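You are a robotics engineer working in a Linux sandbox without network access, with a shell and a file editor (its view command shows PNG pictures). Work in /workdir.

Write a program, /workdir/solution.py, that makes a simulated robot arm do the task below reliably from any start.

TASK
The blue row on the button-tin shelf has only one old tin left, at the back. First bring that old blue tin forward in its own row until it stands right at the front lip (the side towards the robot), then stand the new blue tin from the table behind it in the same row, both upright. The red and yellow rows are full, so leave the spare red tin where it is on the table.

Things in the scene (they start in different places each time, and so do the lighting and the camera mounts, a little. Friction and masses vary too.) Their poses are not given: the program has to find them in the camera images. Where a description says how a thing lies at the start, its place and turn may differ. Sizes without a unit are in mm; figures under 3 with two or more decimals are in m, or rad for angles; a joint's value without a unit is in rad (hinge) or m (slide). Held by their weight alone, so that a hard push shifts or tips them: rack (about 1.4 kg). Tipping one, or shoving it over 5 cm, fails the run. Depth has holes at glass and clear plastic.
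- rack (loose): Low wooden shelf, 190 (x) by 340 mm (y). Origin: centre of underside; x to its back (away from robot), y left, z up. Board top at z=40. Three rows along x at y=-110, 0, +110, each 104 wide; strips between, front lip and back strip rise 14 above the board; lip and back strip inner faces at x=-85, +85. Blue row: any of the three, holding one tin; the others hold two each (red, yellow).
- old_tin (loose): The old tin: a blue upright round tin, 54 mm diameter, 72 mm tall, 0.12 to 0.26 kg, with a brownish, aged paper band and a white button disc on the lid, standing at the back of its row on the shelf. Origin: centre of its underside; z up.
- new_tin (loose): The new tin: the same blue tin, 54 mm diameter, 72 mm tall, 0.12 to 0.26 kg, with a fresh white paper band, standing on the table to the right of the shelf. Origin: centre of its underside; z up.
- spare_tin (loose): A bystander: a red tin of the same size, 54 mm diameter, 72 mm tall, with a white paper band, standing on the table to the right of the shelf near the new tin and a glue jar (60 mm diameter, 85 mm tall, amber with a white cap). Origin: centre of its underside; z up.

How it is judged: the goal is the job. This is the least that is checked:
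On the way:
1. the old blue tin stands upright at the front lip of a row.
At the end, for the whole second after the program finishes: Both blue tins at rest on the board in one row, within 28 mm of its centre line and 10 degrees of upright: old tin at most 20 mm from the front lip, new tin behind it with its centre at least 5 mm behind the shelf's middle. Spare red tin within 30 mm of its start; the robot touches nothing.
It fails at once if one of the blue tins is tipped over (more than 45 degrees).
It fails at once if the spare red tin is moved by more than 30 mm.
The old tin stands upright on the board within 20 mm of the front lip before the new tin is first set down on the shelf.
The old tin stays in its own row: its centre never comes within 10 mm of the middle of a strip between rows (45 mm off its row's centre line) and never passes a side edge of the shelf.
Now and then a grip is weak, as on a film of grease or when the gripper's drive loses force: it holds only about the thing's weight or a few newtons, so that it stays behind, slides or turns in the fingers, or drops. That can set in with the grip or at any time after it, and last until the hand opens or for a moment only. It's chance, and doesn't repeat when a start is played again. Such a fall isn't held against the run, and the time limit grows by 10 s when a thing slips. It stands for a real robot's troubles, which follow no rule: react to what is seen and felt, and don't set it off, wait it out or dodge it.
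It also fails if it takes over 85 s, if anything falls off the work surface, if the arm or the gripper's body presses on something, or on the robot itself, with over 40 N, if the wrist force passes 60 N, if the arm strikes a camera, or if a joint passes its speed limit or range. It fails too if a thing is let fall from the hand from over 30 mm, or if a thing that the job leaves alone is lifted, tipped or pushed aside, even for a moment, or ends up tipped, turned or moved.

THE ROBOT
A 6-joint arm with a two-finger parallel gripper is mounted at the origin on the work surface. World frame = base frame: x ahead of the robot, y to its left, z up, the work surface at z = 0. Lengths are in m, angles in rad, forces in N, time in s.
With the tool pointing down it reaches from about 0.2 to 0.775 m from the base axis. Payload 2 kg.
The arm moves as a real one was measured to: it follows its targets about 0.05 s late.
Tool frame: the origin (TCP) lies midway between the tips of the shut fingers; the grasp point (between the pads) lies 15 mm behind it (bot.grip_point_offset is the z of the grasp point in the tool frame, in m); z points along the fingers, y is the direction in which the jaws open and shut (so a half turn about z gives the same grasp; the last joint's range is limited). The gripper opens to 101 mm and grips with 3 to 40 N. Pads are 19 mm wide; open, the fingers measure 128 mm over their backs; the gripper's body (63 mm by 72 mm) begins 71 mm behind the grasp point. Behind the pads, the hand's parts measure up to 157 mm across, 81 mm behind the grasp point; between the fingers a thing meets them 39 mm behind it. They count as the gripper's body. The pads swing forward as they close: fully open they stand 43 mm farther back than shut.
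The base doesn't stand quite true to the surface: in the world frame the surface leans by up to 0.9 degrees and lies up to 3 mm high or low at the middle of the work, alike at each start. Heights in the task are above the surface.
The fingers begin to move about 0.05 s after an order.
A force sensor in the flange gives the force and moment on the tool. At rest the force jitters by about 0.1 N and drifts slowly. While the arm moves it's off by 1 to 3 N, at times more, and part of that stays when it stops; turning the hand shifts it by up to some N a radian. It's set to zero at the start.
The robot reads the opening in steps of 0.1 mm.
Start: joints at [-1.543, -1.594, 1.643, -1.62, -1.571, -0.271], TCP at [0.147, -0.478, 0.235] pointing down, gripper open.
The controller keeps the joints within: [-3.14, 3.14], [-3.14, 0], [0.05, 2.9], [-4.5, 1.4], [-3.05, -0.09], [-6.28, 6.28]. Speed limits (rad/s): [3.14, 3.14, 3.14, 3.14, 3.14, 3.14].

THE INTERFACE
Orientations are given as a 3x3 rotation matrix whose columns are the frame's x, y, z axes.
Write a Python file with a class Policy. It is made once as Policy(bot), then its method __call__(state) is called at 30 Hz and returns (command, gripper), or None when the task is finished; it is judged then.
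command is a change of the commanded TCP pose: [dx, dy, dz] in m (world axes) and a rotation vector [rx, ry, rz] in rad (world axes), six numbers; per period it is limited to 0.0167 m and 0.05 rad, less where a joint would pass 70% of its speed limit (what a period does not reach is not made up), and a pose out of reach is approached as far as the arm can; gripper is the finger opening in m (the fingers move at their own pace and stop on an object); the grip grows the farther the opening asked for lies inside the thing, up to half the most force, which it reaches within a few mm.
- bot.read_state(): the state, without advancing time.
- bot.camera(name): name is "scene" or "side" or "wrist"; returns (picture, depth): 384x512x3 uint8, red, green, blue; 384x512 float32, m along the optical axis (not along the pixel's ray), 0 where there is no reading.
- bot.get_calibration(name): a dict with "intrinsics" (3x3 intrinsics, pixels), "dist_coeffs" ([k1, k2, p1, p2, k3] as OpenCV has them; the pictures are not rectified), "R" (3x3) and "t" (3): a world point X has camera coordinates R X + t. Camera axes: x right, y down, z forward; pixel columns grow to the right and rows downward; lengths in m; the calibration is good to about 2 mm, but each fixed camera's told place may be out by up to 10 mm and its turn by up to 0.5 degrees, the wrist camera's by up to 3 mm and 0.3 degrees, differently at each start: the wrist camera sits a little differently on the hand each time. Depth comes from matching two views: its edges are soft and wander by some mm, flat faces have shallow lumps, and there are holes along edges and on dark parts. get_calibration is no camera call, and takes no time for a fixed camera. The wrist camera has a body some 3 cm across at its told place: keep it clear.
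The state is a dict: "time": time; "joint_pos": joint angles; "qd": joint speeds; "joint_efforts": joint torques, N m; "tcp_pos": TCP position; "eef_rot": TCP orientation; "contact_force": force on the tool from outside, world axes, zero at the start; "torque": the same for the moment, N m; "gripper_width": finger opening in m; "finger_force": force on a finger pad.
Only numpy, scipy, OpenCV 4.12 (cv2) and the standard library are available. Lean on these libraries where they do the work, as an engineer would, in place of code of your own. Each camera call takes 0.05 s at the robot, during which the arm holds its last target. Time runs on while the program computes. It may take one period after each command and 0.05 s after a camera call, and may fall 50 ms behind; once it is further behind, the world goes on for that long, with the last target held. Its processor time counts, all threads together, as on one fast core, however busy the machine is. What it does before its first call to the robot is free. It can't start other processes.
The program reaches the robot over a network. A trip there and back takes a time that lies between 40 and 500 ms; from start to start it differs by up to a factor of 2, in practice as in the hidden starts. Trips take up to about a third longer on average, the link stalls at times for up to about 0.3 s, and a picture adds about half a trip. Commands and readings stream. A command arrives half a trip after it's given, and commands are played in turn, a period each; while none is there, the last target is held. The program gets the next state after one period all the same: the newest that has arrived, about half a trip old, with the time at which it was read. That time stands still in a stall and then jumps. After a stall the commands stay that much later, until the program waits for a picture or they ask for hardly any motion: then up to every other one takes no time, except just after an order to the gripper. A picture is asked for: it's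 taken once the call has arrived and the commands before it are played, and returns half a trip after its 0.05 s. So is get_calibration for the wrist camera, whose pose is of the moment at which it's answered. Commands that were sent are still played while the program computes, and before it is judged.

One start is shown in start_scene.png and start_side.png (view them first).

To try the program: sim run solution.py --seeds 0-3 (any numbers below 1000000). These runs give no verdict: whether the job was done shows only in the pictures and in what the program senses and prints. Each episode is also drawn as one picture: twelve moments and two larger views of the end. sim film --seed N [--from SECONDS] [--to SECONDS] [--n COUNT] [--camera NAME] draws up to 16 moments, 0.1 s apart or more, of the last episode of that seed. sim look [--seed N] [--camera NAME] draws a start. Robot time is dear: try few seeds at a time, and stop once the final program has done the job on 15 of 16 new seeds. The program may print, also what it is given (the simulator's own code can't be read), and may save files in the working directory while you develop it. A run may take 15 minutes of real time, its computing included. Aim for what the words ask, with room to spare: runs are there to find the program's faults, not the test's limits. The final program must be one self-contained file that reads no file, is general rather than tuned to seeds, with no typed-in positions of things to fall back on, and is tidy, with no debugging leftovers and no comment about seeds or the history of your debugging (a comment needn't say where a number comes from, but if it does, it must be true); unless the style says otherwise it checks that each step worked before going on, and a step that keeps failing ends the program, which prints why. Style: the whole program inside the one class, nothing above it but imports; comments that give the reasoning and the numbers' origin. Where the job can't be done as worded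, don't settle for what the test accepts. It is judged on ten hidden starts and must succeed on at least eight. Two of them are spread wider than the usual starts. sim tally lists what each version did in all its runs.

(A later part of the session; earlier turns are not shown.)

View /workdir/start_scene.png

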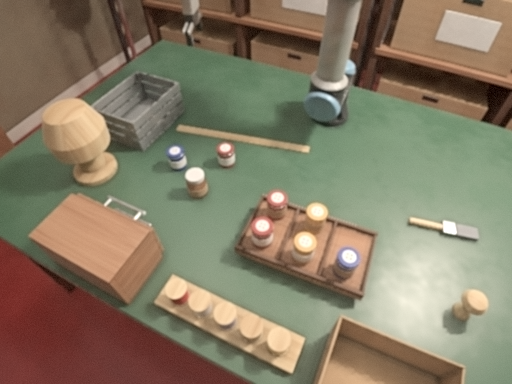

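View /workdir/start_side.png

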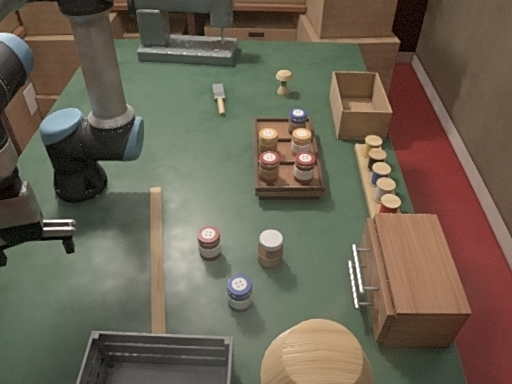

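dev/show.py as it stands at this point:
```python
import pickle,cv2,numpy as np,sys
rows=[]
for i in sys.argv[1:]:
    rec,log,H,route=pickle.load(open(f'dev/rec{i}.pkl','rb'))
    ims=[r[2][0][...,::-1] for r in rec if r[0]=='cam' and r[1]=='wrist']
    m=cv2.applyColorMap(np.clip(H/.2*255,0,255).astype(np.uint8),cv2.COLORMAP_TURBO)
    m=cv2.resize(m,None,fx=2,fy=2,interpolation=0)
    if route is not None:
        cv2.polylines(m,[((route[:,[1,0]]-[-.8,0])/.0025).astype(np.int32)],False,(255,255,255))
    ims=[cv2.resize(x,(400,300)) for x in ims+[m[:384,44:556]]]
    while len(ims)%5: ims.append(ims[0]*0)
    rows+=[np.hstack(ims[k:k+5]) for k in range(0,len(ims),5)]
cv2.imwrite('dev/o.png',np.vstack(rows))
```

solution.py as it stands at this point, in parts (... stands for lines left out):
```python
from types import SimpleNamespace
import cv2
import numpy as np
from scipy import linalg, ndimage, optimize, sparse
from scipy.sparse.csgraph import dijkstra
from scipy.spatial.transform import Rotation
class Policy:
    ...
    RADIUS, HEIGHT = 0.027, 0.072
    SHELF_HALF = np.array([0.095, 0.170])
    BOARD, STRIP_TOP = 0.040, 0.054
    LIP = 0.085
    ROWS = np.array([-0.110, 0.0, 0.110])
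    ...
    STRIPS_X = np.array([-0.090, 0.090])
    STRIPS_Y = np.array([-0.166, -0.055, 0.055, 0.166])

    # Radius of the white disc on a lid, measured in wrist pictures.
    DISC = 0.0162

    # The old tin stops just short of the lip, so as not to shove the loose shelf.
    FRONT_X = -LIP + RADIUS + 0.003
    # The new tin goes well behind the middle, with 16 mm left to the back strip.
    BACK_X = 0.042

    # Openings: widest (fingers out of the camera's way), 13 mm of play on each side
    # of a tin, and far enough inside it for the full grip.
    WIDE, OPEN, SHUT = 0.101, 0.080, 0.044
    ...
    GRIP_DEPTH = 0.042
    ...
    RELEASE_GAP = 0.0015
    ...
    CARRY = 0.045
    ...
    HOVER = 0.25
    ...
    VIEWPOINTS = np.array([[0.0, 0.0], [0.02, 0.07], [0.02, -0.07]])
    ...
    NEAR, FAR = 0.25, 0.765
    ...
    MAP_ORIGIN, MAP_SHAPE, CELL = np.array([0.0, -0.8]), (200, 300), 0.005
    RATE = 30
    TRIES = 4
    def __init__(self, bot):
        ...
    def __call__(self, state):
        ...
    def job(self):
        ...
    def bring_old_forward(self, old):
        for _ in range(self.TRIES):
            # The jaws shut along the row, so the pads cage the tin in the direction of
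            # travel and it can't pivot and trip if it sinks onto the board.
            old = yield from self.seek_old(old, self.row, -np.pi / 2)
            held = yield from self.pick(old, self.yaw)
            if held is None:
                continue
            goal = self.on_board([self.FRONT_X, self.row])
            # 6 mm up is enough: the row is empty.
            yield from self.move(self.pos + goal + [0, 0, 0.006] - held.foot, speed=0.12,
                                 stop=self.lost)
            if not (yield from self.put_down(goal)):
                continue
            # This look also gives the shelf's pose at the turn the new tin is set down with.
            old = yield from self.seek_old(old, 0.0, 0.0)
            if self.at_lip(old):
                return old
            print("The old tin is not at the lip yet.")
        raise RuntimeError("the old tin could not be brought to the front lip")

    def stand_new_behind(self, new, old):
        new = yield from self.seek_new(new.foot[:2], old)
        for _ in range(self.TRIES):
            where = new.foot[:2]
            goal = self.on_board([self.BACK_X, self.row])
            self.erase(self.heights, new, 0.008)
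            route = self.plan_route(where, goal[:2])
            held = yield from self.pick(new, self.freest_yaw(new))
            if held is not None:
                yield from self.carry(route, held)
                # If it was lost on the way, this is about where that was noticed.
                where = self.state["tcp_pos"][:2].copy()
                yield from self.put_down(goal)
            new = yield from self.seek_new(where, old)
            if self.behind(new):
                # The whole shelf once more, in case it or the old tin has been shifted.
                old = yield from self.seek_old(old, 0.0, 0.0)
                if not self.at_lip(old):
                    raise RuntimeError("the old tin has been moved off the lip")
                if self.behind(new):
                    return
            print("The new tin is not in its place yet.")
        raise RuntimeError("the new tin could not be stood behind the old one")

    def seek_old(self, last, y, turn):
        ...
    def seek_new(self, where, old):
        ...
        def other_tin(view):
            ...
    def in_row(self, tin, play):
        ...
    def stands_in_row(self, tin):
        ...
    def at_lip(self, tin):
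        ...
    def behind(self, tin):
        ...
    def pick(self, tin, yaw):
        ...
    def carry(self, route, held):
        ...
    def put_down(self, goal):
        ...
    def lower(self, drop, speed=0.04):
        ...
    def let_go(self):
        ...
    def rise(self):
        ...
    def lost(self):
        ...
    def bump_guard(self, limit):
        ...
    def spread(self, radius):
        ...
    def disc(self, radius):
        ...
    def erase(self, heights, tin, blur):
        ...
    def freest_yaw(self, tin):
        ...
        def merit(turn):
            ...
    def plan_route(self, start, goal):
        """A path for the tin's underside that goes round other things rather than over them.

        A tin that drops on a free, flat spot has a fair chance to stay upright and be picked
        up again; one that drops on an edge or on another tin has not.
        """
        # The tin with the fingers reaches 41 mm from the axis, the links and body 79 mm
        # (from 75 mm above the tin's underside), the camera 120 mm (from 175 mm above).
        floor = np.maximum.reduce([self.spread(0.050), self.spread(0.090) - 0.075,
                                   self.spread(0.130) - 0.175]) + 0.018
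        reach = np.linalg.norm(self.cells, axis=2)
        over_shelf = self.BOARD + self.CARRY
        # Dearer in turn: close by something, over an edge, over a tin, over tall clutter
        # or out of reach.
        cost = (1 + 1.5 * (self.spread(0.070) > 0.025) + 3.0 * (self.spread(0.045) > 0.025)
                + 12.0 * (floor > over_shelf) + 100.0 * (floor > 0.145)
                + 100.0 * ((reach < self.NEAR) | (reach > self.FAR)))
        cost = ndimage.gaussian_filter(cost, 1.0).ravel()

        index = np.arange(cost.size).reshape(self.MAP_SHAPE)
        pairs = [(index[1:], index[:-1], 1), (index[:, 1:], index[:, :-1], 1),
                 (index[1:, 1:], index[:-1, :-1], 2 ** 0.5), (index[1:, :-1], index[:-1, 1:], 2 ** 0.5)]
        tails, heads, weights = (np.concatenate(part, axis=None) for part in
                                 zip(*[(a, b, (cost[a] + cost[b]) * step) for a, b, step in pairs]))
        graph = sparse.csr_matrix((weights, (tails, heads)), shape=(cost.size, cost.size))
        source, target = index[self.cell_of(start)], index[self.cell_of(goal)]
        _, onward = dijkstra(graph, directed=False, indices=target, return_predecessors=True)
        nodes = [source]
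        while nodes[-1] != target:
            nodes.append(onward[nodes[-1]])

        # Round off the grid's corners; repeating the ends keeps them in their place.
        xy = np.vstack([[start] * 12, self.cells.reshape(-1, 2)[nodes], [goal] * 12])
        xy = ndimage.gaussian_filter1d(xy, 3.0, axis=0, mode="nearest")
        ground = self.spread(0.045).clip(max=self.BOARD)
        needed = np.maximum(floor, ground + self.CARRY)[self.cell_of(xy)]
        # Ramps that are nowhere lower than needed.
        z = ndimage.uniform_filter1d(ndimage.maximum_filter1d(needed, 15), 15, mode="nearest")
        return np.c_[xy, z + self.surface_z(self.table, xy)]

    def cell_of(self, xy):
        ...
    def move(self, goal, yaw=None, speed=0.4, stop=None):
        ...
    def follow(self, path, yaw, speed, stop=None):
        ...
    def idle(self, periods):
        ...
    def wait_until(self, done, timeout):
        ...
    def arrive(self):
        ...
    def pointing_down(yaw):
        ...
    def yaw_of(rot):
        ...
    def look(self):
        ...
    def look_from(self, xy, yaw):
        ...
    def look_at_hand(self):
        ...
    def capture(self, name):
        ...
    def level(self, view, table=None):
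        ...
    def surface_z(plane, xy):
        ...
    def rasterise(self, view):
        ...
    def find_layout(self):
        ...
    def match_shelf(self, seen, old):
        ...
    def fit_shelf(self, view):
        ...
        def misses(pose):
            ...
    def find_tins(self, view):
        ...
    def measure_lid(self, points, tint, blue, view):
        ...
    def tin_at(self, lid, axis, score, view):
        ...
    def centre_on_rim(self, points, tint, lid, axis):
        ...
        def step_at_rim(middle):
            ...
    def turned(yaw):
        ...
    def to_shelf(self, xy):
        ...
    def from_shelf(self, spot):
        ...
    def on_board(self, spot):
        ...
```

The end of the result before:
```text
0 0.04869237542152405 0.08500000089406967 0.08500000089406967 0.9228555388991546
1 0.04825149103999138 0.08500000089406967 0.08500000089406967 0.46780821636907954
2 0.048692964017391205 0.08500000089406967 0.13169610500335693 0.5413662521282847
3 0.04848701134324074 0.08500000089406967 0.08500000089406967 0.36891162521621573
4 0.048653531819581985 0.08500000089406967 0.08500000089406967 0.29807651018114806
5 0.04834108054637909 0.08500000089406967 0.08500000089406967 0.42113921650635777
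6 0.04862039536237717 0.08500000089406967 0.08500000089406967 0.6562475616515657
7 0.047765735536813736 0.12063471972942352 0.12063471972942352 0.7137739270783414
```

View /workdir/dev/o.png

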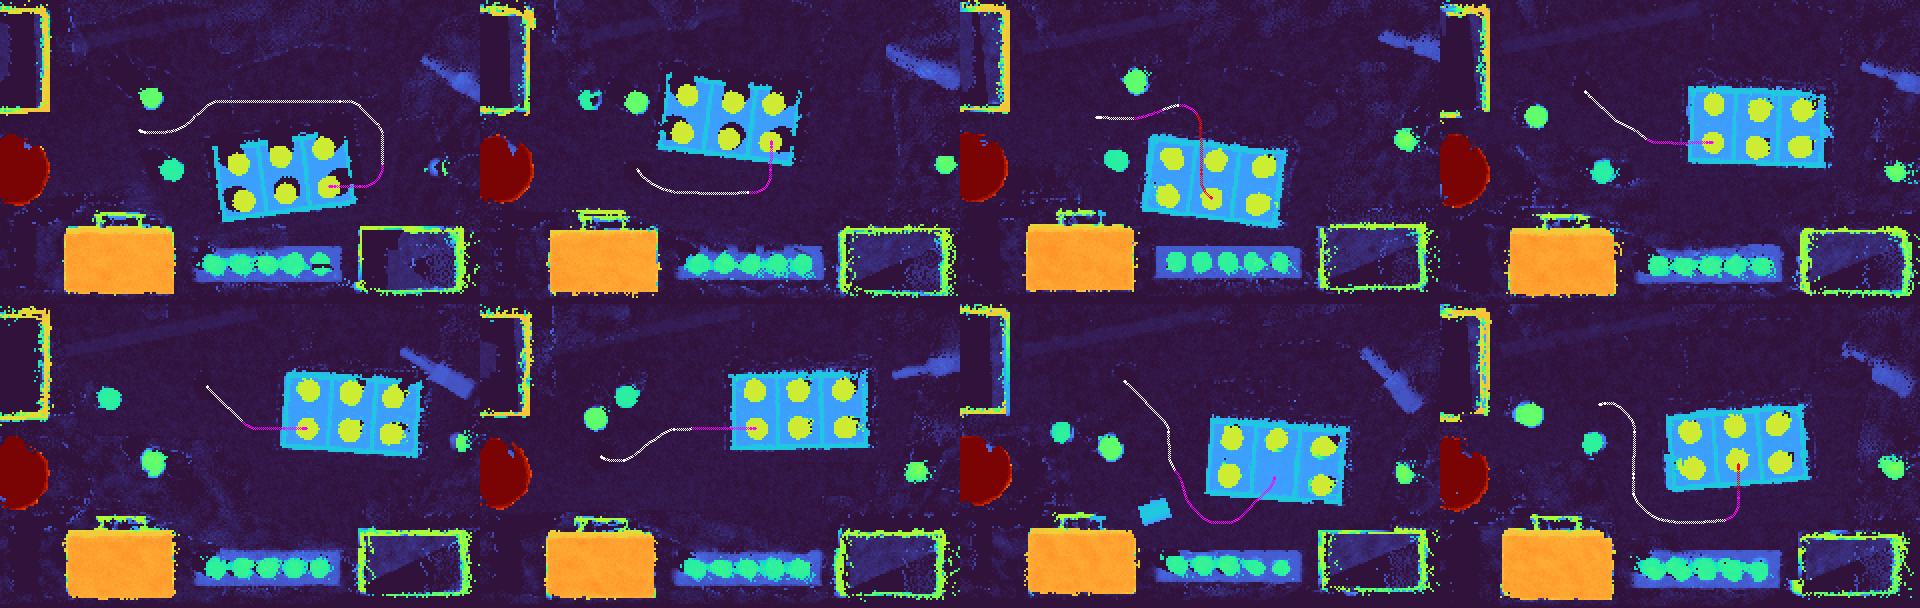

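```bash
cd /workdir; python3 - <<'E'
s=open('solution.py').read()
def rep(a,b):
    global s
    assert s.count(a)==1,a
    s=s.replace(a,b)
rep('''                yield from self.put_down(goal)
''','''                if (yield from self.put_down(goal)):
                    where = goal[:2]
''')
rep("self.spread(0.050)","self.spread(0.055)")
open('solution.py','w').write(s)
E
(cat solution.py dev/wrap.txt dev/fault.txt; echo "MODE='mid'") > dev/flt.py; sim run dev/flt.py --seeds 7-9 | cut -c1-200
```

```text
seed 7: ran (40.78 s, 1.62 s of it while the program computed)
  peaks (forces smoothed over 0.04 s; joint_speed as a share of its limit): {'wrist_N': 4.14, 'joint_speed': 0.38}
  printed:
      0.3 F [([0.6345, 0.1475, 0.1126], 0.0, 0.1125, 21), ([0.3882, -0.2323, 0.0714], 0.0, 0.0707, 10)] ff 0.0
      0.7 F [([0.3896, -0.2393, 0.0757], 0.0, 0.0729, 29), ([0.6323, 0.1437, 0.1156], 0.0, 0.1131, 9)] ff 0.0
      4.2 True shelf [ 0.5934  0.1411 -0.0871] d [  5.9  -1.4 -17.3] row 0.0
      4.2 W [([0.6381, 0.1445, 0.1113], 0.5, 0.1123, 381, (44.9, 7.5))] ff 0.0
      7.5 W [([0.6369, 0.1434, 0.1185], 0.7, 0.1196, 2029, (43.5, 7.0))] ff 21.7
      9.5 W [([0.5382, 0.1451, 0.1166], 0.7, 0.1181, 2065, (-55.1, 0.0))] ff 21.7
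     13.4 True shelf [ 0.593   0.1396 -0.0861] d [-0.4 -1.4  1. ] row 0.0
     13.4 W [([0.5377, 0.1434, 0.111], 1.0, 0.1123, 297, (-56.8, -1.1))] ff 0.0
     15.6 W [([0.3927, -0.2406, 0.0712], 0.9, 0.0723, 335, (-167.0, -394.9))] ff 0.0
     15.6 route len 0.68 zmax 0.083
     15.6 turn 0
     19.1 W [([0.3925, -0.2413, 0.0787], 0.6, 0.0798, 2112, (-167.8, -396.7))] ff 21.0
     21.5 FAULT [ 0.6697 -0.1275  0.0806]
    The tin has slipped out of the hand.
     24.8 W [([0.6785, -0.1246, 0.0724], 0.7, 0.0722, 372, (107.2, -256.4))] ff 0.0
    The new tin is not in its place yet.
     24.8 route len 0.36 zmax 0.085
     24.8 turn 0
     28.4 W [([0.6783, -0.1258, 0.0798], 0.6, 0.0797, 2004, (107.0, -257.1))] ff 21.6
     34.5 W [([0.6349, 0.1348, 0.1403], 0.6, 0.141, 1996, (41.3, -1.3))] ff 21.6
     38.3 W [([0.6353, 0.1363, 0.1111], 0.2, 0.1122, 424, (42.2, 0.6)), ([0.5379, 0.1436, 0.1112], 1.4, 0.1123, 279, (-56.9, -0.0))] ff 0.0
     39.3 True shelf [ 0.5931  0.1396 -0.0857] d [ 0.  -0.1  0.3] row 0.0
     39.3 W [([0.6353, 0.1363, 0.1112], 0.6, 0.1125, 523, (41.6, 0.3)), ([0.5382, 0.1436, 0.1109], 0.7, 0.1123, 300, (-55.6, -1.4))] ff 0.0
    Done: the old tin is at the front lip and the new tin stands behind it.
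    rec 9
seed 8: ran (42.91 s, 1.54 s of it while the program computed)
  peaks (forces smoothed over 0.04 s; joint_speed as a share of its limit): {'wrist_N': 5.7, 'joint_speed': 0.37}
  printed:
      0.4 F [([0.619, 0.0952, 0.1057], 0.0, 0.1115, 17)] ff 0.0
      0.9 F [([0.4527, -0.2605, 0.0733], 0.0, 0.0731, 21), ([0.6099, 0.0844, 0.1095], 0.0, 0.1114, 12)] ff 0.0
      4.4 True shelf [0.559  0.0959 0.0831] d [-8.5 13.4 48.1] row 0.0
      4.4 W [([0.6105, 0.0989, 0.1095], 1.4, 0.113, 411, (52.7, 0.1))] ff 0.0
      7.8 W [([0.6096, 0.0989, 0.1178], 0.6, 0.1212, 2082, (50.7, -0.4))] ff 21.3
      9.8 W [([0.5042, 0.0906, 0.1147], 0.5, 0.1183, 2062, (-55.1, -0.0))] ff 21.3
     13.9 True shelf [0.5592 0.0929 0.0807] d [ 0.1 -3.  -2.3] row 0.0
     13.9 W [([0.5028, 0.0883, 0.1093], 0.5, 0.1131, 329, (-57.1, 0.3)), ([0.4536, -0.2426, 0.0704], 4.7, 0.0724, 53, (-134.6, -331.3))] ff 0.0
     16.0 W [([0.4523, -0.2496, 0.0697], 0.3, 0.0726, 323, (-133.9, -333.0))] ff 0.0
     16.0 route len 0.71 zmax 0.081
     16.0 turn 0
     19.9 W [([0.4522, -0.2505, 0.0783], 0.6, 0.0812, 2013, (-135.0, -333.9))] ff 21.1
     22.4 FAULT [ 0.7266 -0.1306  0.0805]
    The tin has slipped out of the hand.
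     26.3 W [([0.7266, -0.1147, 0.0712], 0.8, 0.073, 342, (149.8, -221.3)), ([0.5033, 0.0886, 0.1093], 1.9, 0.113, 86, (-56.7, 2.5))] ff 0.0
    The new tin is not in its place yet.
     26.3 route len 0.35 zmax 0.082
     26.3 turn 0
     30.1 W [([0.7273, -0.1157, 0.0794], 0.7, 0.0812, 2052, (150.0, -221.7))] ff 21.9
     36.3 W [([0.6019, 0.0955, 0.139], 0.6, 0.1425, 2128, (42.0, -1.2))] ff 21.9
     40.4 W [([0.6014, 0.0966, 0.1092], 0.4, 0.1128, 432, (41.8, 0.1)), ([0.5024, 0.0884, 0.109], 0.8, 0.1129, 278, (-57.8, 0.5))] ff 0.0
     41.4 True shelf [0.5591 0.093  0.081 ] d [-0.1  0.1  0.3] row 0.0
     41.4 W [([0.6018, 0.0964, 0.1095], 0.5, 0.1131, 527, (42.3, -0.4)), ([0.5029, 0.0881, 0.1093], 0.7, 0.1131, 331, (-57.1, -0.7))] ff 0.0
    Done: the old tin is at the front lip and the new tin stands behind it.
    rec 10
seed 9: ran (30.96 s, 1.14 s of it while the program computed)
  peaks (forces smoothed over 0.04 s; joint_speed as a share of its limit): {'wrist_N': 4.7, 'joint_speed': 0.32}
  printed:
      0.5 F [([0.6684, -0.0923, 0.1085], 0.0, 0.111, 18), ([0.5672, -0.3487, 0.0685], 0.0, 0.0725, 9)] ff 0.0
      0.9 F [([0.5656, -0.3487, 0.0661], 0.0, 0.0706, 33), ([0.666, -0.0904, 0.1095], 0.0, 0.1131, 15)] ff 0.0
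      3.9 True shelf [0.6145 0.0153 0.0799] d [ 2.  -7.2 10.1] row -0.11
      3.9 W [([0.67, -0.0971, 0.1111], 0.4, 0.113, 400, (46.7, -116.8))] ff 0.0
      7.5 W [([0.6667, -0.0966, 0.119], 0.3, 0.121, 1491, (43.3, -115.4))] ff 21.4
      9.5 W [([0.5683, -0.0991, 0.1159], 0.3, 0.1183, 1562, (-55.0, -109.9))] ff 21.4
     13.6 True shelf [0.6178 0.0127 0.077 ] d [ 3.3 -2.6 -2.9] row -0.11
     13.6 W [([0.5706, -0.1025, 0.1103], 0.3, 0.1128, 306, (-56.2, -111.4))] ff 0.0
     15.7 W [([0.571, -0.3588, 0.0713], 0.2, 0.0726, 295, (-75.2, -366.5))] ff 0.0
     15.7 route len 0.38 zmax 0.123
     15.7 turn 10
     19.6 W [([0.5711, -0.3614, 0.0796], 0.4, 0.0809, 1848, (-75.7, -369.7))] ff 21.7
     21.5 FAULT [ 0.6833 -0.2754  0.1525]
    The tin has slipped out of the hand.
     25.0 W [([0.5716, -0.1019, 0.1105], 0.7, 0.1131, 240, (-55.8, -110.4))] ff 0.0
     25.4 F [([0.5661, -0.096, 0.1074], 0.0, 0.1108, 11, (-60.0, -104.4))] ff 0.0
     25.8 F [([0.564, -0.093, 0.1073], 0.0, 0.111, 14, (-61.8, -101.2))] ff 0.0
     26.8 W [([0.5711, -0.1022, 0.1103], 0.5, 0.1129, 250, (-56.0, -110.9))] ff 0.0
     27.2 F [([0.5666, -0.0953, 0.1078], 0.0, 0.1113, 14, (-59.3, -103.8))] ff 0.0
     27.6 F [([0.5638, -0.0929, 0.1082], 0.0, 0.1122, 13, (-62.0, -101.1))] ff 0.0
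     28.7 W [([0.5719, -0.102, 0.1105], 0.7, 0.113, 184, (-55.5, -110.7))] ff 0.0
     29.1 F [([0.5676, -0.0954, 0.1071], 0.0, 0.1105, 15, (-58.4, -103.9))] ff 0.0
     29.5 F [([0.5634, -0.0915, 0.1055], 0.0, 0.1093, 13, (-62.3, -99.7))] ff 0.0
    Stopped: the new tin is nowhere to be seen standing
    rec 8
seed 7 drawn, picture: /workdir/pics/film_13_7.png
seed 8 drawn, picture: /workdir/pics/film_13_8.png
seed 9 drawn, picture: /workdir/pics/film_13_9.png
3 run
```

```bash
cd /workdir; python3 dev/show.py 8
```

View /workdir/dev/o.png

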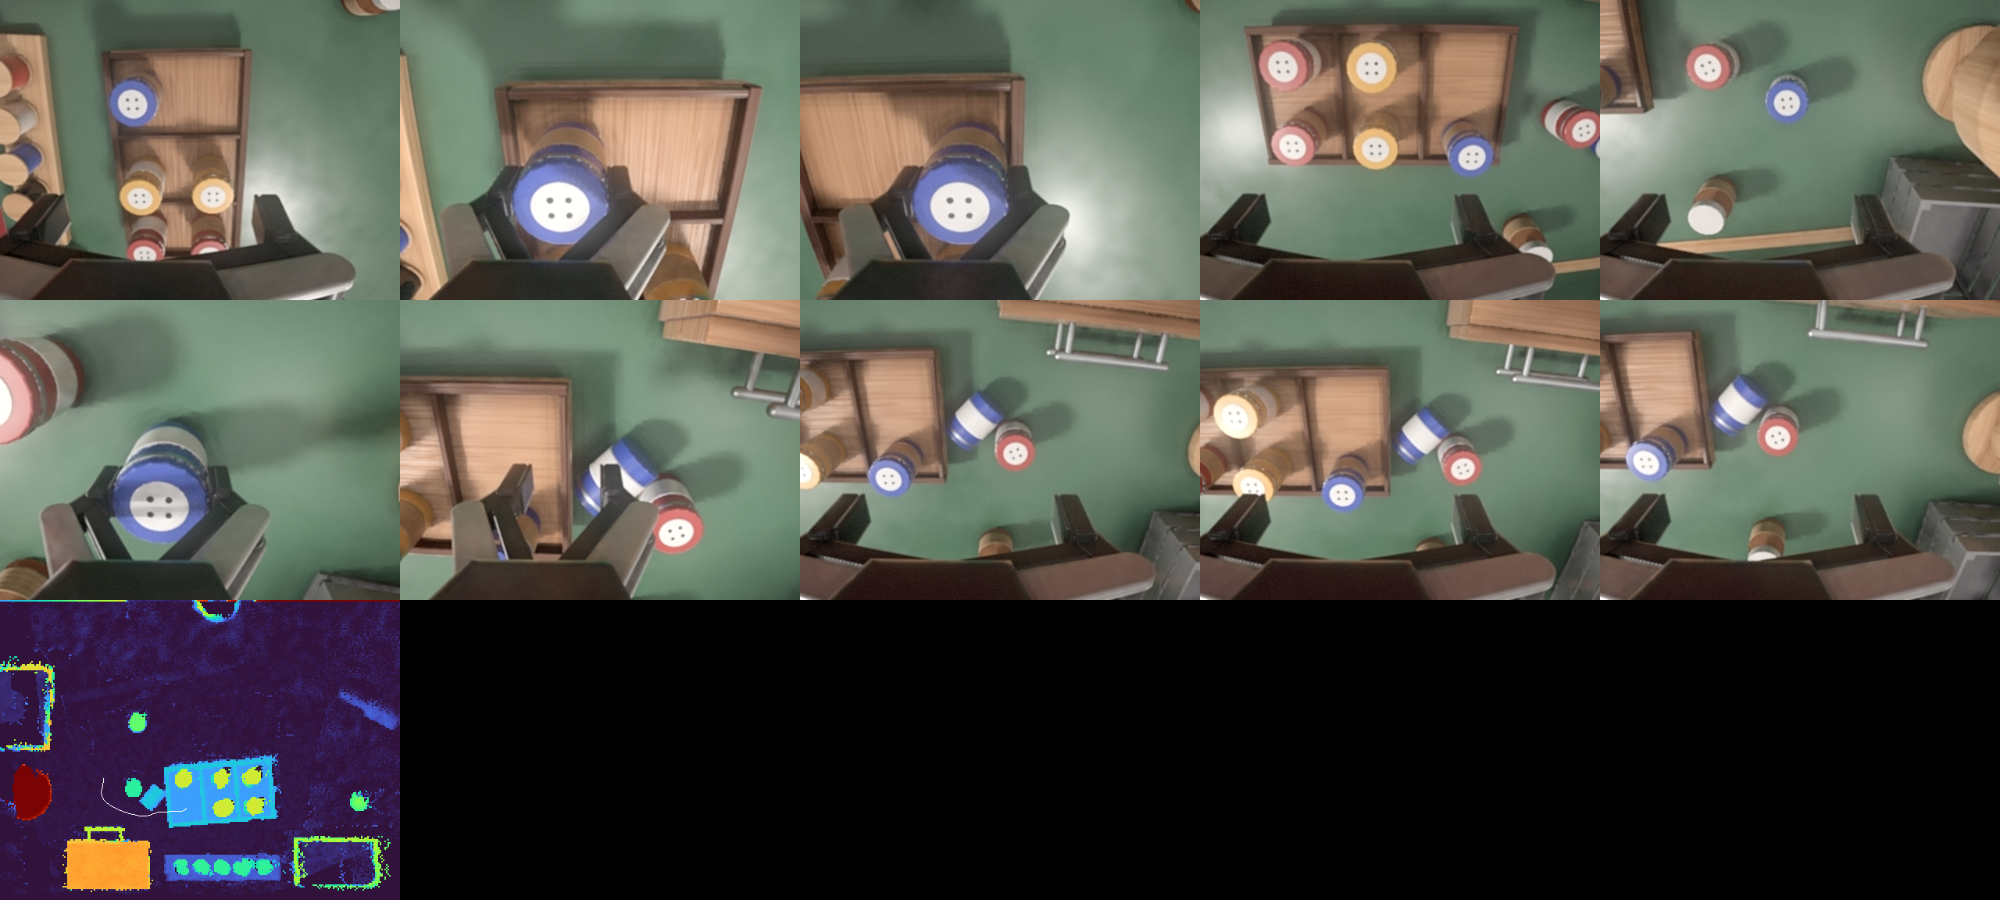

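```bash
cd /workdir; sed -i 's/FRONT_X = -LIP + RADIUS + 0.003/FRONT_X = -LIP + RADIUS + 0.004/' solution.py; cat solution.py; awk 'length>100' solution.py | wc -l
```

```text
from types import SimpleNamespace

import cv2
import numpy as np
from scipy import linalg, ndimage, optimize, sparse
from scipy.sparse.csgraph import dijkstra
from scipy.spatial.transform import Rotation


class Policy:
    """Brings the old blue tin to the front lip, then stands the new one behind it.

    The fixed cameras give a rough layout, the wrist camera the exact one. A held tin
    is measured by the same camera, at the same turn of the hand, as the shelf it is
    set on, so the camera's mounting error cancels. The job is one generator that
    yields a command per period. Units: m, rad, N, s.
    """

    # Sizes from the task description.
    RADIUS, HEIGHT = 0.027, 0.072
    SHELF_HALF = np.array([0.095, 0.170])
    BOARD, STRIP_TOP = 0.040, 0.054
    LIP = 0.085
    ROWS = np.array([-0.110, 0.0, 0.110])
    # Middle lines of the strips, which lie outside the lip faces and the 104 mm rows.
    STRIPS_X = np.array([-0.090, 0.090])
    STRIPS_Y = np.array([-0.166, -0.055, 0.055, 0.166])

    # Radius of the white disc on a lid, measured in wrist pictures.
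    DISC = 0.0162

    # The old tin stops just short of the lip, so as not to shove the loose shelf.
    FRONT_X = -LIP + RADIUS + 0.004
    # The new tin goes well behind the middle, with 16 mm left to the back strip.
    BACK_X = 0.042

    # Openings: widest (fingers out of the camera's way), 13 mm of play on each side
    # of a tin, and far enough inside it for the full grip.
    WIDE, OPEN, SHUT = 0.101, 0.080, 0.044
    # TCP below the lid. The pads then hold the tin above its middle, where it hangs
    # upright, and the lid stays 12 mm clear of the hand (39 + 15 mm behind the TCP).
    GRIP_DEPTH = 0.042
    # Contact is stiff (about 20 N/mm, measured) and felt late over the network, so a
    # tin is let go this far above the surface instead of being pressed onto it.
    RELEASE_GAP = 0.0015
    # The carried tin's underside over the table or the board. The pads overlap it by
    # 34 mm, so were it to drop, it falls little and the fingertips still clear its lid.
    CARRY = 0.045
    # TCP height for looking and travelling: the whole shelf fits in the picture.
    HOVER = 0.25
    # Glare can blot out a lid, but it moves with the camera: steps aside for another look.
    VIEWPOINTS = np.array([[0.0, 0.0], [0.02, 0.07], [0.02, -0.07]])
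    # Distances from the base axis that are used freely, inside the arm's 0.2 to 0.775.
    NEAR, FAR = 0.25, 0.765

    # The height map spans the arm's reach on the work surface.
    MAP_ORIGIN, MAP_SHAPE, CELL = np.array([0.0, -0.8]), (200, 300), 0.005
    RATE = 30
    TRIES = 4

    def __init__(self, bot):
        cv2.setNumThreads(1)  # every thread's time counts against the program
        self.bot = bot
        self.rays = {}
        self.opening = self.WIDE
        self.heights = np.zeros(self.MAP_SHAPE, np.float32)
        self.cells = self.MAP_ORIGIN + (np.dstack(np.indices(self.MAP_SHAPE)) + 0.5) * self.CELL
        self.steps = self.job()

    def __call__(self, state):
        self.state = state
        try:
            command = next(self.steps)
        except StopIteration:
            return None
        except RuntimeError as why:
            print(f"Stopped: {why}")
            return None
        return command, self.opening

    # ------------------------------------------------------------------ the job

    def job(self):
        # The commanded pose, kept up to date by adding up the commands.
        self.pos = self.state["tcp_pos"].copy()
        self.yaw = self.yaw_of(self.state["eef_rot"])
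        old, new = self.find_layout()
        old = yield from self.bring_old_forward(old)
        yield from self.stand_new_behind(new, old)
        print("Done: the old tin is at the front lip and the new tin stands behind it.")

    def bring_old_forward(self, old):
        for _ in range(self.TRIES):
            # The jaws shut along the row, so the pads cage the tin in the direction of
            # travel and it can't pivot and trip if it sinks onto the board.
            old = yield from self.seek_old(old, self.row, -np.pi / 2)
            held = yield from self.pick(old, self.yaw)
            if held is None:
                continue
            goal = self.on_board([self.FRONT_X, self.row])
            # 6 mm up is enough: the row is empty.
            yield from self.move(self.pos + goal + [0, 0, 0.006] - held.foot, speed=0.12,
                                 stop=self.lost)
            if not (yield from self.put_down(goal)):
                continue
            # This look also gives the shelf's pose at the turn the new tin is set down with.
            old = yield from self.seek_old(old, 0.0, 0.0)
            if self.at_lip(old):
                return old
            print("The old tin is not at the lip yet.")
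        raise RuntimeError("the old tin could not be brought to the front lip")

    def stand_new_behind(self, new, old):
        new = yield from self.seek_new(new.foot[:2], old)
        for _ in range(self.TRIES):
            where = new.foot[:2]
            goal = self.on_board([self.BACK_X, self.row])
            self.erase(self.heights, new, 0.008)
            route = self.plan_route(where, goal[:2])
            held = yield from self.pick(new, self.freest_yaw(new))
            if held is not None:
                yield from self.carry(route, held)
                # If it was lost on the way, this is about where that was noticed.
                where = self.state["tcp_pos"][:2].copy()
                if (yield from self.put_down(goal)):
                    where = goal[:2]
            new = yield from self.seek_new(where, old)
            if self.behind(new):
                # The whole shelf once more, in case it or the old tin has been shifted.
                old = yield from self.seek_old(old, 0.0, 0.0)
                if not self.at_lip(old):
                    raise RuntimeError("the old tin has been moved off the lip")
                if self.behind(new):
                    return
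            print("The new tin is not in its place yet.")
        raise RuntimeError("the new tin could not be stood behind the old one")

    def seek_old(self, last, y, turn):
        """Measures the shelf, and the blue tin in its row nearest to where the old one was."""
        for aside in self.VIEWPOINTS:
            view = yield from self.look_from(self.from_shelf([0.0, y]) + aside, self.shelf[2] + turn)
            if self.fit_shelf(view):
                # 45 mm is as far off its row's centre line as the old tin may get.
                tins = [t for t in self.find_tins(view) if self.in_row(t, 0.045)]
                if tins:
                    return min(tins, key=lambda t: np.linalg.norm(t.foot - last.foot))
        raise RuntimeError("the shelf with the old tin standing in its row is not to be seen")

    def seek_new(self, where, old):
        """Measures the blue tin that is not the old one, looking first where it should be."""
        def other_tin(view):
            tins = [t for t in self.find_tins(view) if t.top < self.STRIP_TOP + self.HEIGHT + 0.02
                    and np.linalg.norm(t.foot[:2] - old.foot[:2]) > 1.5 * self.RADIUS]
            return max(tins, key=lambda t: t.score, default=None)

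        for aside in self.VIEWPOINTS:
            tin = other_tin((yield from self.look_from(where + aside, self.shelf[2])))
            # A tin at the edge of the picture may be half hidden: go over it and look again.
            if tin is not None and np.linalg.norm(tin.foot[:2] - where) < 0.08:
                return tin
            tin = tin or other_tin(self.capture("scene")) or other_tin(self.capture("side"))
            if tin is not None:
                where = tin.foot[:2]
        raise RuntimeError("the new tin is nowhere to be seen standing")

    def in_row(self, tin, play):
        x, y = self.to_shelf(tin.foot[:2])
        return abs(x) < self.LIP and abs(y - self.row) < play

    def stands_in_row(self, tin):
        # Tighter than the 28 mm and 10 degrees that are asked for.
        return (self.in_row(tin, 0.018) and tin.tilt < np.radians(7)
                and abs(tin.top - self.BOARD - self.HEIGHT) < 0.006)

    def at_lip(self, tin):
        gap = self.to_shelf(tin.foot[:2])[0] - self.RADIUS + self.LIP
        return self.stands_in_row(tin) and gap < 0.010

    def behind(self, tin):
        return self.stands_in_row(tin) and self.to_shelf(tin.foot[:2])[0] > 0.018

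    # ------------------------------------------------------------------ handling a tin

    def pick(self, tin, yaw):
        """Grips the tin and lifts it a little. Returns it as held, or withdraws and returns None."""
        self.opening = self.OPEN
        middle = (tin.lid + tin.foot) / 2
        grip = np.r_[(tin.lid[:2] + middle[:2]) / 2, tin.lid[2] - self.GRIP_DEPTH]
        # Line up above the height of the shelf's tins, then come straight down.
        yield from self.move([grip[0], grip[1], self.BOARD + self.HEIGHT + 0.02], yaw)
        if not ((yield from self.arrive())
                and (yield from self.move(grip, speed=0.12, stop=self.bump_guard(15.0)))):
            print("The hand could not get down to the tin.")
            yield from self.rise()
            return None
        self.opening = self.SHUT
        yield from self.wait_until(lambda: self.state["finger_force"] > 15 or self.lost(), 2.5)
        yield from self.idle(3)
        if self.lost() or self.state["gripper_width"] > 2 * self.RADIUS + 0.006:
            print("The fingers did not shut on the tin.")
            yield from self.let_go()
            return None

        # A sound grip (about 20 N) takes the tin along; a weak one leaves it behind.
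        yield from self.move(self.pos + [0, 0, 0.008], speed=0.05)
        held = yield from self.look_at_hand()
        if held is not None and held.lid[2] - tin.lid[2] > 0.004 and self.state["finger_force"] > 10:
            return held
        print("The grip is weak: setting the tin back to grip it anew.")
        if held is not None:
            yield from self.lower(held.lid[2] - tin.lid[2] - self.RELEASE_GAP)
        yield from self.let_go()
        return None

    def carry(self, route, held):
        """Takes the tin along the route, turning the hand to the shelf. Stops if it is lost."""
        path = route + [0, 0, self.pos[2] - held.lowest]
        path[:, :2] += np.linspace(1, 0, len(path))[:, None] * (self.pos - path[0])[:2]
        if (yield from self.move(path[0], speed=0.2, stop=self.lost)):
            yield from self.follow(path, self.shelf[2], 0.2, stop=self.lost)

    def put_down(self, goal):
        """Stands the held tin on the goal and withdraws. False if the tin has been lost."""
        # Should the tin drop now, the fingers shut above it, and the news comes late. So
        # the hand creeps past the height at which its tips (8 mm behind the TCP at this
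        # opening) would meet the lid; lower down, a dropped tin stays between the pads.
        meet = goal[2] + self.HEIGHT - 0.008
        if self.pos[2] > meet:
            yield from self.lower(self.pos[2] - meet - 0.005)
            yield from self.lower(0.009, speed=0.005)
        # The tin is measured afresh, since it may have slid or turned in the fingers.
        held = yield from self.look_at_hand()
        if held is None:
            print("The tin has slipped out of the hand.")
            yield from self.let_go()
            return False
        shift = goal[:2] - held.foot[:2]
        if np.linalg.norm(shift) > 0.001 and held.lowest > goal[2] + 0.002:
            yield from self.move(self.pos + np.r_[shift, 0], speed=0.05, stop=self.lost)
        yield from self.lower(held.lowest - goal[2] - self.RELEASE_GAP)
        yield from self.let_go()
        return True

    def lower(self, drop, speed=0.04):
        """Lowers the held tin, unless it is lost or touches down early."""
        if drop <= 0 or self.lost():
            return
        touched = self.bump_guard(8.0)
        if not (yield from self.move(self.pos - [0, 0, drop], speed=speed,
                                     stop=lambda: touched() or self.lost())):
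            # Commands under way go on pressing: take them back.
            yield from self.move(np.r_[self.pos[:2], self.state["tcp_pos"][2] + 0.001], speed=0.06)

    def let_go(self):
        yield from self.idle(3)
        self.opening = self.OPEN
        yield from self.wait_until(lambda: self.state["gripper_width"] > self.OPEN - 0.012, 2.5)
        yield from self.rise()

    def rise(self):
        """Straight up, until the fingertips are well above the lids of the shelf's tins."""
        top = self.BOARD + self.HEIGHT + 0.03
        yield from self.move(np.r_[self.pos[:2], max(top, self.pos[2] + 0.02)], speed=0.2)

    def lost(self):
        """The fingers have shut farther than a tin lets them."""
        return self.state["gripper_width"] < 2 * self.RADIUS - 0.006

    def bump_guard(self, limit):
        """A test for an upward push on the tool; relative, as the sensor's zero wanders."""
        zero = self.state["contact_force"][2]
        return lambda: self.state["contact_force"][2] - zero > limit

    # ------------------------------------------------------------------ planning

    def spread(self, radius):
        """Per map cell, the height of the highest thing within the radius."""
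        return cv2.dilate(self.heights, self.disc(radius))

    def disc(self, radius):
        size = 2 * round(radius / self.CELL) + 1
        return cv2.getStructuringElement(cv2.MORPH_ELLIPSE, (size, size))

    def erase(self, heights, tin, blur):
        """Takes a tin that is to be moved off a height map."""
        under = np.linalg.norm(self.cells - tin.lid[:2], axis=2) < self.RADIUS + blur
        heights[under] = heights[under].clip(max=tin.top - self.HEIGHT)

    def freest_yaw(self, tin):
        """The turn of the hand with room for it around the tin, near the shelf's if possible."""
        # Boxes round the hand at its gripping opening, in the tool frame: middle (x, y),
        # half size (x, y), and height of the underside over the TCP.
        parts = [((0, 0), (0.010, 0.054), 0.005),            # fingers
                 ((0, 0), (0.020, 0.079), 0.045),            # their links
                 ((0, 0), (0.036, 0.079), 0.080),            # body
                 (self.camera_t[:2], (0.03, 0.03), -self.camera_t[2] - 0.03)]
        offsets = self.cells - tin.lid[:2]
        near = (np.linalg.norm(offsets, axis=2) < 0.2) & (self.heights > 0.02)
        offsets, over_tcp = offsets[near], self.heights[near] - (tin.top - self.GRIP_DEPTH)

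        def merit(turn):
            local = offsets @ self.pointing_down(self.shelf[2] + turn)[:2, :2]
            room = 0.03  # more than this is of no use
            for middle, half, underside in parts:
                outside = np.abs(local[over_tcp > underside] - middle) - half
                room = np.linalg.norm(outside.clip(0), axis=1).min(initial=room)
< truncated lines 307-383 >
...nge(round(timeout * self.RATE)):
            if done():
                return True
            yield np.zeros(6)
        return False

    def arrive(self):
        """Waits, longer than the link can take, for the arm to report the commanded place."""
        return self.wait_until(lambda: np.linalg.norm(self.state["tcp_pos"] - self.pos) < 0.002, 2.0)

    @staticmethod
    def pointing_down(yaw):
        return (Rotation.from_euler("z", yaw) * Rotation.from_euler("x", np.pi)).as_matrix()

    @staticmethod
    def yaw_of(rot):
        return np.arctan2(rot[1, 0], rot[0, 0])

    # ------------------------------------------------------------------ looking

    def look(self):
        """A wrist picture taken with the arm at rest."""
        for _ in range(self.TRIES):
            # The picture waits for the commands before it; these cover the arm's lag.
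            yield from self.idle(6)
            view = self.capture("wrist")
            if np.abs(self.state["qd"]).max() < 0.03:
                break
        # Whatever the controller did not reach is not made up: carry on from here.
        if np.linalg.norm(self.state["tcp_pos"] - self.pos) > 0.003:
            self.pos = self.state["tcp_pos"].copy()
            self.yaw += (self.yaw_of(self.state["eef_rot"]) - self.yaw + np.pi) % (2 * np.pi) - np.pi
        return view

    def look_from(self, xy, yaw):
        """Looks down from above a point and enters what is seen in the height map."""
        self.opening = self.WIDE
        # The raised arm keeps clear of its full stretch.
        reach = np.linalg.norm(xy)
        xy = xy * np.clip(reach, self.NEAR, self.FAR - 0.07) / reach
        if self.pos[2] < self.HOVER - 0.03 and np.linalg.norm(xy - self.pos[:2]) > 0.2:
            yield from self.move(np.r_[self.pos[:2], self.HOVER])
        yield from self.move(np.r_[xy, self.HOVER], yaw)
        view = yield from self.look()
        self.level(view)
        self.table = view.table
        heights, seen = self.rasterise(view)
        # The close view replaces the map where it sees. Tall clutter stays, as the table
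        # may show under an overhang that is out of the picture.
        self.heights = np.where(seen & (self.heights < 0.13), heights, self.heights)
        return view

    def look_at_hand(self):
        """The tin between the fingers, or None."""
        for _ in range(2):
            view = yield from self.look()
            if self.lost():
                return None
            self.level(view, self.table)
            for tin in self.find_tins(view):
                if np.linalg.norm(tin.lid[:2] - self.pos[:2]) < self.RADIUS:
                    return tin
        # The fingers feel a tin that the camera can't make out: take it to sit as gripped.
        return self.tin_at(self.pos + [0, 0, self.GRIP_DEPTH], np.array([0.0, 0.0, 1.0]), 0.0, view)

    def capture(self, name):
        """Per pixel: the world point, whether it can be trusted, and how blue it is."""
        picture, depth = self.bot.camera(name)
        self.state = self.bot.read_state()
        tcp, rot = self.state["tcp_pos"], self.state["eef_rot"]
        if name == "wrist":
            lens, to_world, origin = self.wrist_lens, rot @ self.camera_rot, tcp + rot @ self.camera_t
        else:
            lens = self.bot.get_calibration(name)
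            to_world, origin = lens["R"].T, -lens["R"].T @ lens["t"]
        if name not in self.rays:
            pixels = np.dstack(np.indices(depth.shape, np.float32)[::-1]).reshape(-1, 1, 2)
            flat = cv2.undistortPoints(pixels, lens["intrinsics"], lens["dist_coeffs"])
            self.rays[name] = np.dstack([flat.reshape(*depth.shape, 2), np.ones_like(depth)])
        points = (self.rays[name] * depth[..., None]) @ to_world.T + origin

        # Soft depth edges put points in mid-air: drop pixels where the depth jumps.
        box = np.ones((3, 3), np.uint8)
        jump = cv2.dilate(depth, box) - cv2.erode(np.where(depth > 0, depth, np.float32(9)), box)
        valid = (depth > 0) & (jump < 0.025 * depth)
        # Blue over the other colours, nearly free of brightness; the 30 calms dark pixels.
        red, green, blue = picture.astype(np.float32).transpose(2, 0, 1)
        tint = (blue - (red + green) / 2) / (blue + 30)
        view = SimpleNamespace(points=points, valid=valid, tint=tint, wrist=name == "wrist")
        if not view.wrist:
            self.level(view)
        return view

    def level(self, view, table=None):
        """Adds heights above the work surface, which leans a little, and finds it if not given."""
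        if table is None:
            sample = view.points[::4, ::4][view.valid[::4, ::4]]
            sample = sample[np.linalg.norm(sample[:, :2], axis=1) < 0.9]
            table = np.zeros(3)
            for band in (0.025, 0.012, 0.006, 0.003):
                flat = sample[np.abs(sample[:, 2] - self.surface_z(table, sample[:, :2])) < band]
                if len(flat) < 100:
                    raise RuntimeError("the work surface is not in sight")
                table = np.linalg.lstsq(np.c_[flat[:, :2], np.ones(len(flat))], flat[:, 2], rcond=None)[0]
        view.table = table
        view.height = view.points[..., 2] - self.surface_z(table, view.points[..., :2])

    @staticmethod
    def surface_z(plane, xy):
        return xy @ plane[:2] + plane[2]

    def rasterise(self, view):
        """The view as a height map without the robot, and the cells that it shows."""
        tcp = self.state["tcp_pos"]
        xy = view.points[..., :2]
        if view.wrist:
            own = (np.linalg.norm(xy - tcp[:2], axis=2) < 0.09) & (view.points[..., 2] > tcp[2])
        else:
            # The arm's links lie near the line from the base to the tool.
            share = (xy @ tcp[:2] / (tcp[:2] @ tcp[:2])).clip(0, 1)
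            own = (np.linalg.norm(xy - share[..., None] * tcp[:2], axis=2) < 0.22) & (view.height > 0.14)
        own = cv2.dilate((own & view.valid).astype(np.uint8), np.ones((13, 13), np.uint8)) > 0
        cells = self.cell_of(xy[view.valid & ~own])
        heights = np.zeros(self.MAP_SHAPE, np.float32)
        np.maximum.at(heights, cells, view.height[view.valid & ~own].astype(np.float32))
        seen = np.zeros(self.MAP_SHAPE, bool)
        seen[cells] = True
        return heights, seen

    # ------------------------------------------------------------------ finding things

    def find_layout(self):
        """Rough places of the shelf and both blue tins, and a first height map."""
        # The wrist camera's seat on the hand is asked for once, with the arm at rest.
        self.wrist_lens = lens = self.bot.get_calibration("wrist")
        tcp, rot = self.state["tcp_pos"], self.state["eef_rot"]
        self.camera_rot = rot.T @ lens["R"].T
        self.camera_t = rot.T @ (-lens["R"].T @ lens["t"] - tcp)

        for _ in range(self.TRIES):
            tins, seen = [], np.zeros(self.MAP_SHAPE, bool)
            for name in ("scene", "side"):
                view = self.capture(name)
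                heights, shown = self.rasterise(view)
                for tin in self.find_tins(view):
                    self.erase(heights, tin, 0.015)
                    tins.append(tin)
                self.heights, seen = np.maximum(self.heights, heights), seen | shown
            # The height of the lid tells the tin on the shelf from the one on the table.
            old, new = (max((t for t in tins if abs(t.top - self.HEIGHT - base) < 0.015),
                            key=lambda t: t.score, default=None) for base in (self.BOARD, 0.0))
            if old is not None and new is not None:
                self.match_shelf(seen, old)
                return old, new
        raise RuntimeError("the fixed cameras do not show both blue tins")

    def match_shelf(self, seen, old):
        """Finds the raised rectangle under the old tin, with bare table round it."""
        raised = (self.heights > 0.025) & (self.heights < 0.13)
        evidence = np.where(raised, 1, np.where(seen, -1, 0)).astype(np.float32)
        offsets = (np.dstack(np.indices((91, 91))) - 45) * self.CELL
        to_tin = old.foot[:2] - self.cells
        best = -np.inf
        for yaw in np.radians(np.arange(-44, 45, 2)):
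            beyond = (np.abs(offsets @ self.turned(yaw)) - self.SHELF_HALF).max(axis=2)
            template = np.where(beyond < 0, 1, np.where(beyond < 0.02, -1, 0)).astype(np.float32)
            score = cv2.filter2D(evidence, -1, template)
            under_tin = (np.abs(to_tin @ self.turned(yaw)) < self.SHELF_HALF).all(axis=2)
            cell = np.unravel_index(np.where(under_tin, score, -np.inf).argmax(), self.MAP_SHAPE)
            if score[cell] > best:
                best, self.shelf = score[cell], np.r_[self.cells[cell], yaw]
        self.row = self.ROWS[np.abs(self.ROWS - self.to_shelf(old.foot[:2])[1]).argmin()]

    def fit_shelf(self, view):
        """Refines the shelf's pose (x, y, yaw) on the tops of its strips. False if they don't fit."""
        xy, height = view.points[view.valid][:, :2], view.height[view.valid]
        inside = (np.abs(self.to_shelf(xy)) < self.SHELF_HALF + 0.025).all(axis=1)
        # The sides of the tins pass through the strips' height, too.
        off_tins = self.spread(0.008)[self.cell_of(xy)] < self.STRIP_TOP + 0.012
        tops = xy[inside & off_tins & (np.abs(height - self.STRIP_TOP) < 0.004)][::2]

        def misses(pose):
            local = (tops - pose[:2]) @ self.turned(pose[2])
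            to_lines = np.c_[local[:, :1] - self.STRIPS_X, local[:, 1:] - self.STRIPS_Y]
            return to_lines[np.arange(len(tops)), np.abs(to_lines).argmin(axis=1)]

        if len(tops) < 200:
            return False
        fit = optimize.least_squares(misses, self.shelf, loss="soft_l1", f_scale=0.004, x_scale=[1, 1, 8])
        if np.mean(np.abs(fit.fun) < 0.007) < 0.7:
            return False
        self.shelf = fit.x
        board = np.median(height[inside & (np.abs(height - self.BOARD) < 0.006)])
        self.board = view.table + [0, 0, board]
        return True

    def find_tins(self, view):
        """The standing blue tins within reach, each by its lid: a blue ring round a white disc."""
        points, height, tint = view.points[view.valid], view.height[view.valid], view.tint[view.valid]
        # The light's colour shifts all tints alike. In sample pictures white lay about 0.05
        # above the green table and a washed-out blue 0.17; burnt-out white is at 0.
        on_table = tint[np.abs(height) < 0.01]
        threshold = max(0.015, np.median(on_table) + 0.11) if on_table.size > 500 else 0.05
        # Nearer than this are the robot's own blue caps; lower are the shelf's shiny strips.
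        reach = np.linalg.norm(points[:, :2], axis=1)
        raised = (reach > 0.23) & (reach < 0.82) & (height > self.STRIP_TOP + 0.008) & (height < 0.25)
        points, tint = points[raised], tint[raised]
        left = tint > threshold
        tins = []
        for _ in range(8):
            # Take the densest patch of blue, as seen from above.
            counts = np.zeros(self.MAP_SHAPE, np.float32)
            np.add.at(counts, self.cell_of(points[left, :2]), tint[left])
            density = cv2.filter2D(counts, -1, self.disc(self.RADIUS).astype(np.float32))
            middle = self.cells[np.unravel_index(density.argmax(), self.MAP_SHAPE)]
            near = np.linalg.norm(points[:, :2] - middle, axis=1) < self.RADIUS + 0.025
            if (left & near).sum() < 6:
                break
            tin = self.measure_lid(points[near], tint[near], points[left & near], view)
            if tin is not None:
                tins.append(tin)
            left &= ~near
        return tins

    def measure_lid(self, points, tint, blue, view):
        """Homes in on the white disc, starting from the highest blue points. None if no lid."""
        top = np.percentile(blue[:, 2], 85)
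        lid = np.r_[blue[blue[:, 2] > top - 0.012, :2].mean(axis=0), top]
        axis = np.array([0.0, 0.0, 1.0])
        band = 0.0025 if view.wrist else 0.006
        for slack in (0.010, 0.006, band, band, band):
            apart = np.linalg.norm(points - lid, axis=1)
            face = (np.abs((points - lid) @ axis) < slack) & (apart < self.RADIUS)
            if face.sum() < 25:
                return None
            ring = face & (tint > np.percentile(tint[face], [10, 90]).mean())
            disc = face & ~ring & (apart < self.RADIUS - 0.005)
            if min(ring.sum(), disc.sum()) < 6:
                return None
            lid = points[disc].mean(axis=0)
            if view.wrist:
                # Only the close view is fine enough to show a tilt.
                axis = np.linalg.eigh(np.cov(points[face].T))[1][:, 0]
                axis *= np.sign(axis[2])
        # On a red or yellow lid the bluer part would be the inner one.
        contrast = tint[ring].mean() - tint[disc].mean()
        if apart[ring].mean() < apart[disc].mean() + 0.004 or contrast < 0.04 or axis[2] < 0.7:
            return None
        if view.wrist:
            lid = self.centre_on_rim(points[face], tint[face], lid, axis)
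        return self.tin_at(lid, axis, contrast * ring.sum(), view)

    def tin_at(self, lid, axis, score, view):
        """A tin: middles of its lid and underside, lowest z, and lid height over the table."""
        foot, tilt = lid - self.HEIGHT * axis, np.arccos(min(axis[2], 1.0))
        return SimpleNamespace(lid=lid, foot=foot, tilt=tilt, score=score,
                               lowest=foot[2] - self.RADIUS * np.sin(tilt),
                               top=lid[2] - self.surface_z(view.table, lid[:2]))

    def centre_on_rim(self, points, tint, lid, axis):
        """Glare whitens part of the ring and draws the disc's mean aside; its rim stays put."""
        plane = linalg.null_space(axis[None])
        flat = (points - lid) @ plane

        def step_at_rim(middle):
            beyond = np.linalg.norm(flat - middle, axis=1) - self.DISC
            weight = beyond * np.exp(-0.5 * (beyond / 0.0015) ** 2)
            outer, inner = weight.clip(0) + 1e-12, (-weight).clip(0) + 1e-12
            return np.average(tint, weights=outer) - np.average(tint, weights=inner)

        middle = np.zeros(2)
        for pitch in (0.002, 0.0005):
            grid = middle + pitch * (np.indices((7, 7)).reshape(2, -1).T - 3)
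            middle = max(grid, key=step_at_rim)
        return lid + plane @ middle

    @staticmethod
    def turned(yaw):
        return np.array([[np.cos(yaw), -np.sin(yaw)], [np.sin(yaw), np.cos(yaw)]])

    def to_shelf(self, xy):
        return (xy - self.shelf[:2]) @ self.turned(self.shelf[2])

    def from_shelf(self, spot):
        return self.shelf[:2] + self.turned(self.shelf[2]) @ spot

    def on_board(self, spot):
        xy = self.from_shelf(spot)
        return np.r_[xy, self.surface_z(self.board, xy)]
14
```

```bash
cd /workdir; python3 - <<'E'
s=open('solution.py').read()
def rep(a,b):
    global s
    assert s.count(a)==1,a
    s=s.replace(a,b)
rep('''        yield from self.wait_until(lambda: self.state["finger_force"] > 15 or self.lost(), 2.5)
        yield from self.idle(3)
''','''        yield from self.wait_until(lambda: self.state["gripper_width"] < 2 * self.RADIUS + 0.001, 2.5)
        yield from self.idle(4)
''')
rep('''        middle = (tin.lid + tin.foot) / 2
        grip = np.r_[(tin.lid[:2] + middle[:2]) / 2, tin.lid[2] - self.GRIP_DEPTH]
''','''        # The pads meet the tin's axis a quarter of the way down, which counts if it leans.
        grip = np.r_[0.75 * tin.lid[:2] + 0.25 * tin.foot[:2], tin.lid[2] - self.GRIP_DEPTH]
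''')
rep('''            view = yield from self.look_from(self.from_shelf([0.0, y]) + aside, self.shelf[2] + turn)
''','''            over = self.from_shelf([0.0, y]) + aside
            view = yield from self.look_from(over, self.shelf[2] + turn)
''')
rep('''        raised = (reach > 0.23) & (reach < 0.82) & (height > self.STRIP_TOP + 0.008) & (height < 0.25)
''','''        raised = ((reach > 0.23) & (reach < 0.82)
                  & (height > self.STRIP_TOP + 0.008) & (height < 0.25))
''')
rep('''        fit = optimize.least_squares(misses, self.shelf, loss="soft_l1", f_scale=0.004, x_scale=[1, 1, 8])
''','''        fit = optimize.least_squares(misses, self.shelf, loss="soft_l1", f_scale=0.004,
                                     x_scale=[1, 1, 8])
''')
rep('''            under_tin = (np.abs(to_tin''','''            under_tin = (np.abs(to_tin''')
rep('''            own = (np.linalg.norm(xy - share[..., None] * tcp[:2], axis=2) < 0.22) & (view.height > 0.14)
''','''            off_line = np.linalg.norm(xy - share[..., None] * tcp[:2], axis=2)
            own = (off_line < 0.22) & (view.height > 0.14)
''')
rep('''                table = np.linalg.lstsq(np.c_[flat[:, :2], np.ones(len(flat))], flat[:, 2], rcond=None)[0]
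''','''                table = linalg.lstsq(np.c_[flat[:, :2], np.ones(len(flat))], flat[:, 2])[0]
''')
rep('''            lens, to_world, origin = self.wrist_lens, rot @ self.camera_rot, tcp + rot @ self.camera_t
''','''            lens = self.wrist_lens
            to_world, origin = rot @ self.camera_rot, tcp + rot @ self.camera_t
''')
open('solution.py','w').write(s)
E
sim run solution.py --seeds 100-103
```

```text
seed 100: ran (35.38 s, 1.08 s of it while the program computed)
  peaks (forces smoothed over 0.04 s; joint_speed as a share of its limit): {'wrist_N': 5.89, 'joint_speed': 0.41}
  printed:
    Done: the old tin is at the front lip and the new tin stands behind it.
seed 101: ran (35.31 s, 1.33 s of it while the program computed)
  peaks (forces smoothed over 0.04 s; joint_speed as a share of its limit): {'wrist_N': 3.34, 'joint_speed': 0.42}
  printed:
    Done: the old tin is at the front lip and the new tin stands behind it.
seed 102: ran (50.48 s, 1.32 s of it while the program computed)
  peaks (forces smoothed over 0.04 s; joint_speed as a share of its limit): {'wrist_N': 4.15, 'joint_speed': 0.43}
  printed:
    The grip is weak: setting the tin back to grip it anew.
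    The new tin is not in its place yet.
    The grip is weak: setting the tin back to grip it anew.
    The new tin is not in its place yet.
    Done: the old tin is at the front lip and the new tin stands behind it.
seed 103: ran (32.84 s, 1.1 s of it while the program computed)
  peaks (forces smoothed over 0.04 s; joint_speed as a share of its limit): {'wrist_N': 3.95, 'joint_speed': 0.42}
  printed:
    Done: the old tin is at the front lip and the new tin stands behind it.
seed 100 drawn, picture: /workdir/pics/film_17_100.png
seed 101 drawn, picture: /workdir/pics/film_17_101.png
seed 102 drawn, picture: /workdir/pics/film_17_102.png
seed 103 drawn, picture: /workdir/pics/film_17_103.png
4 run
```

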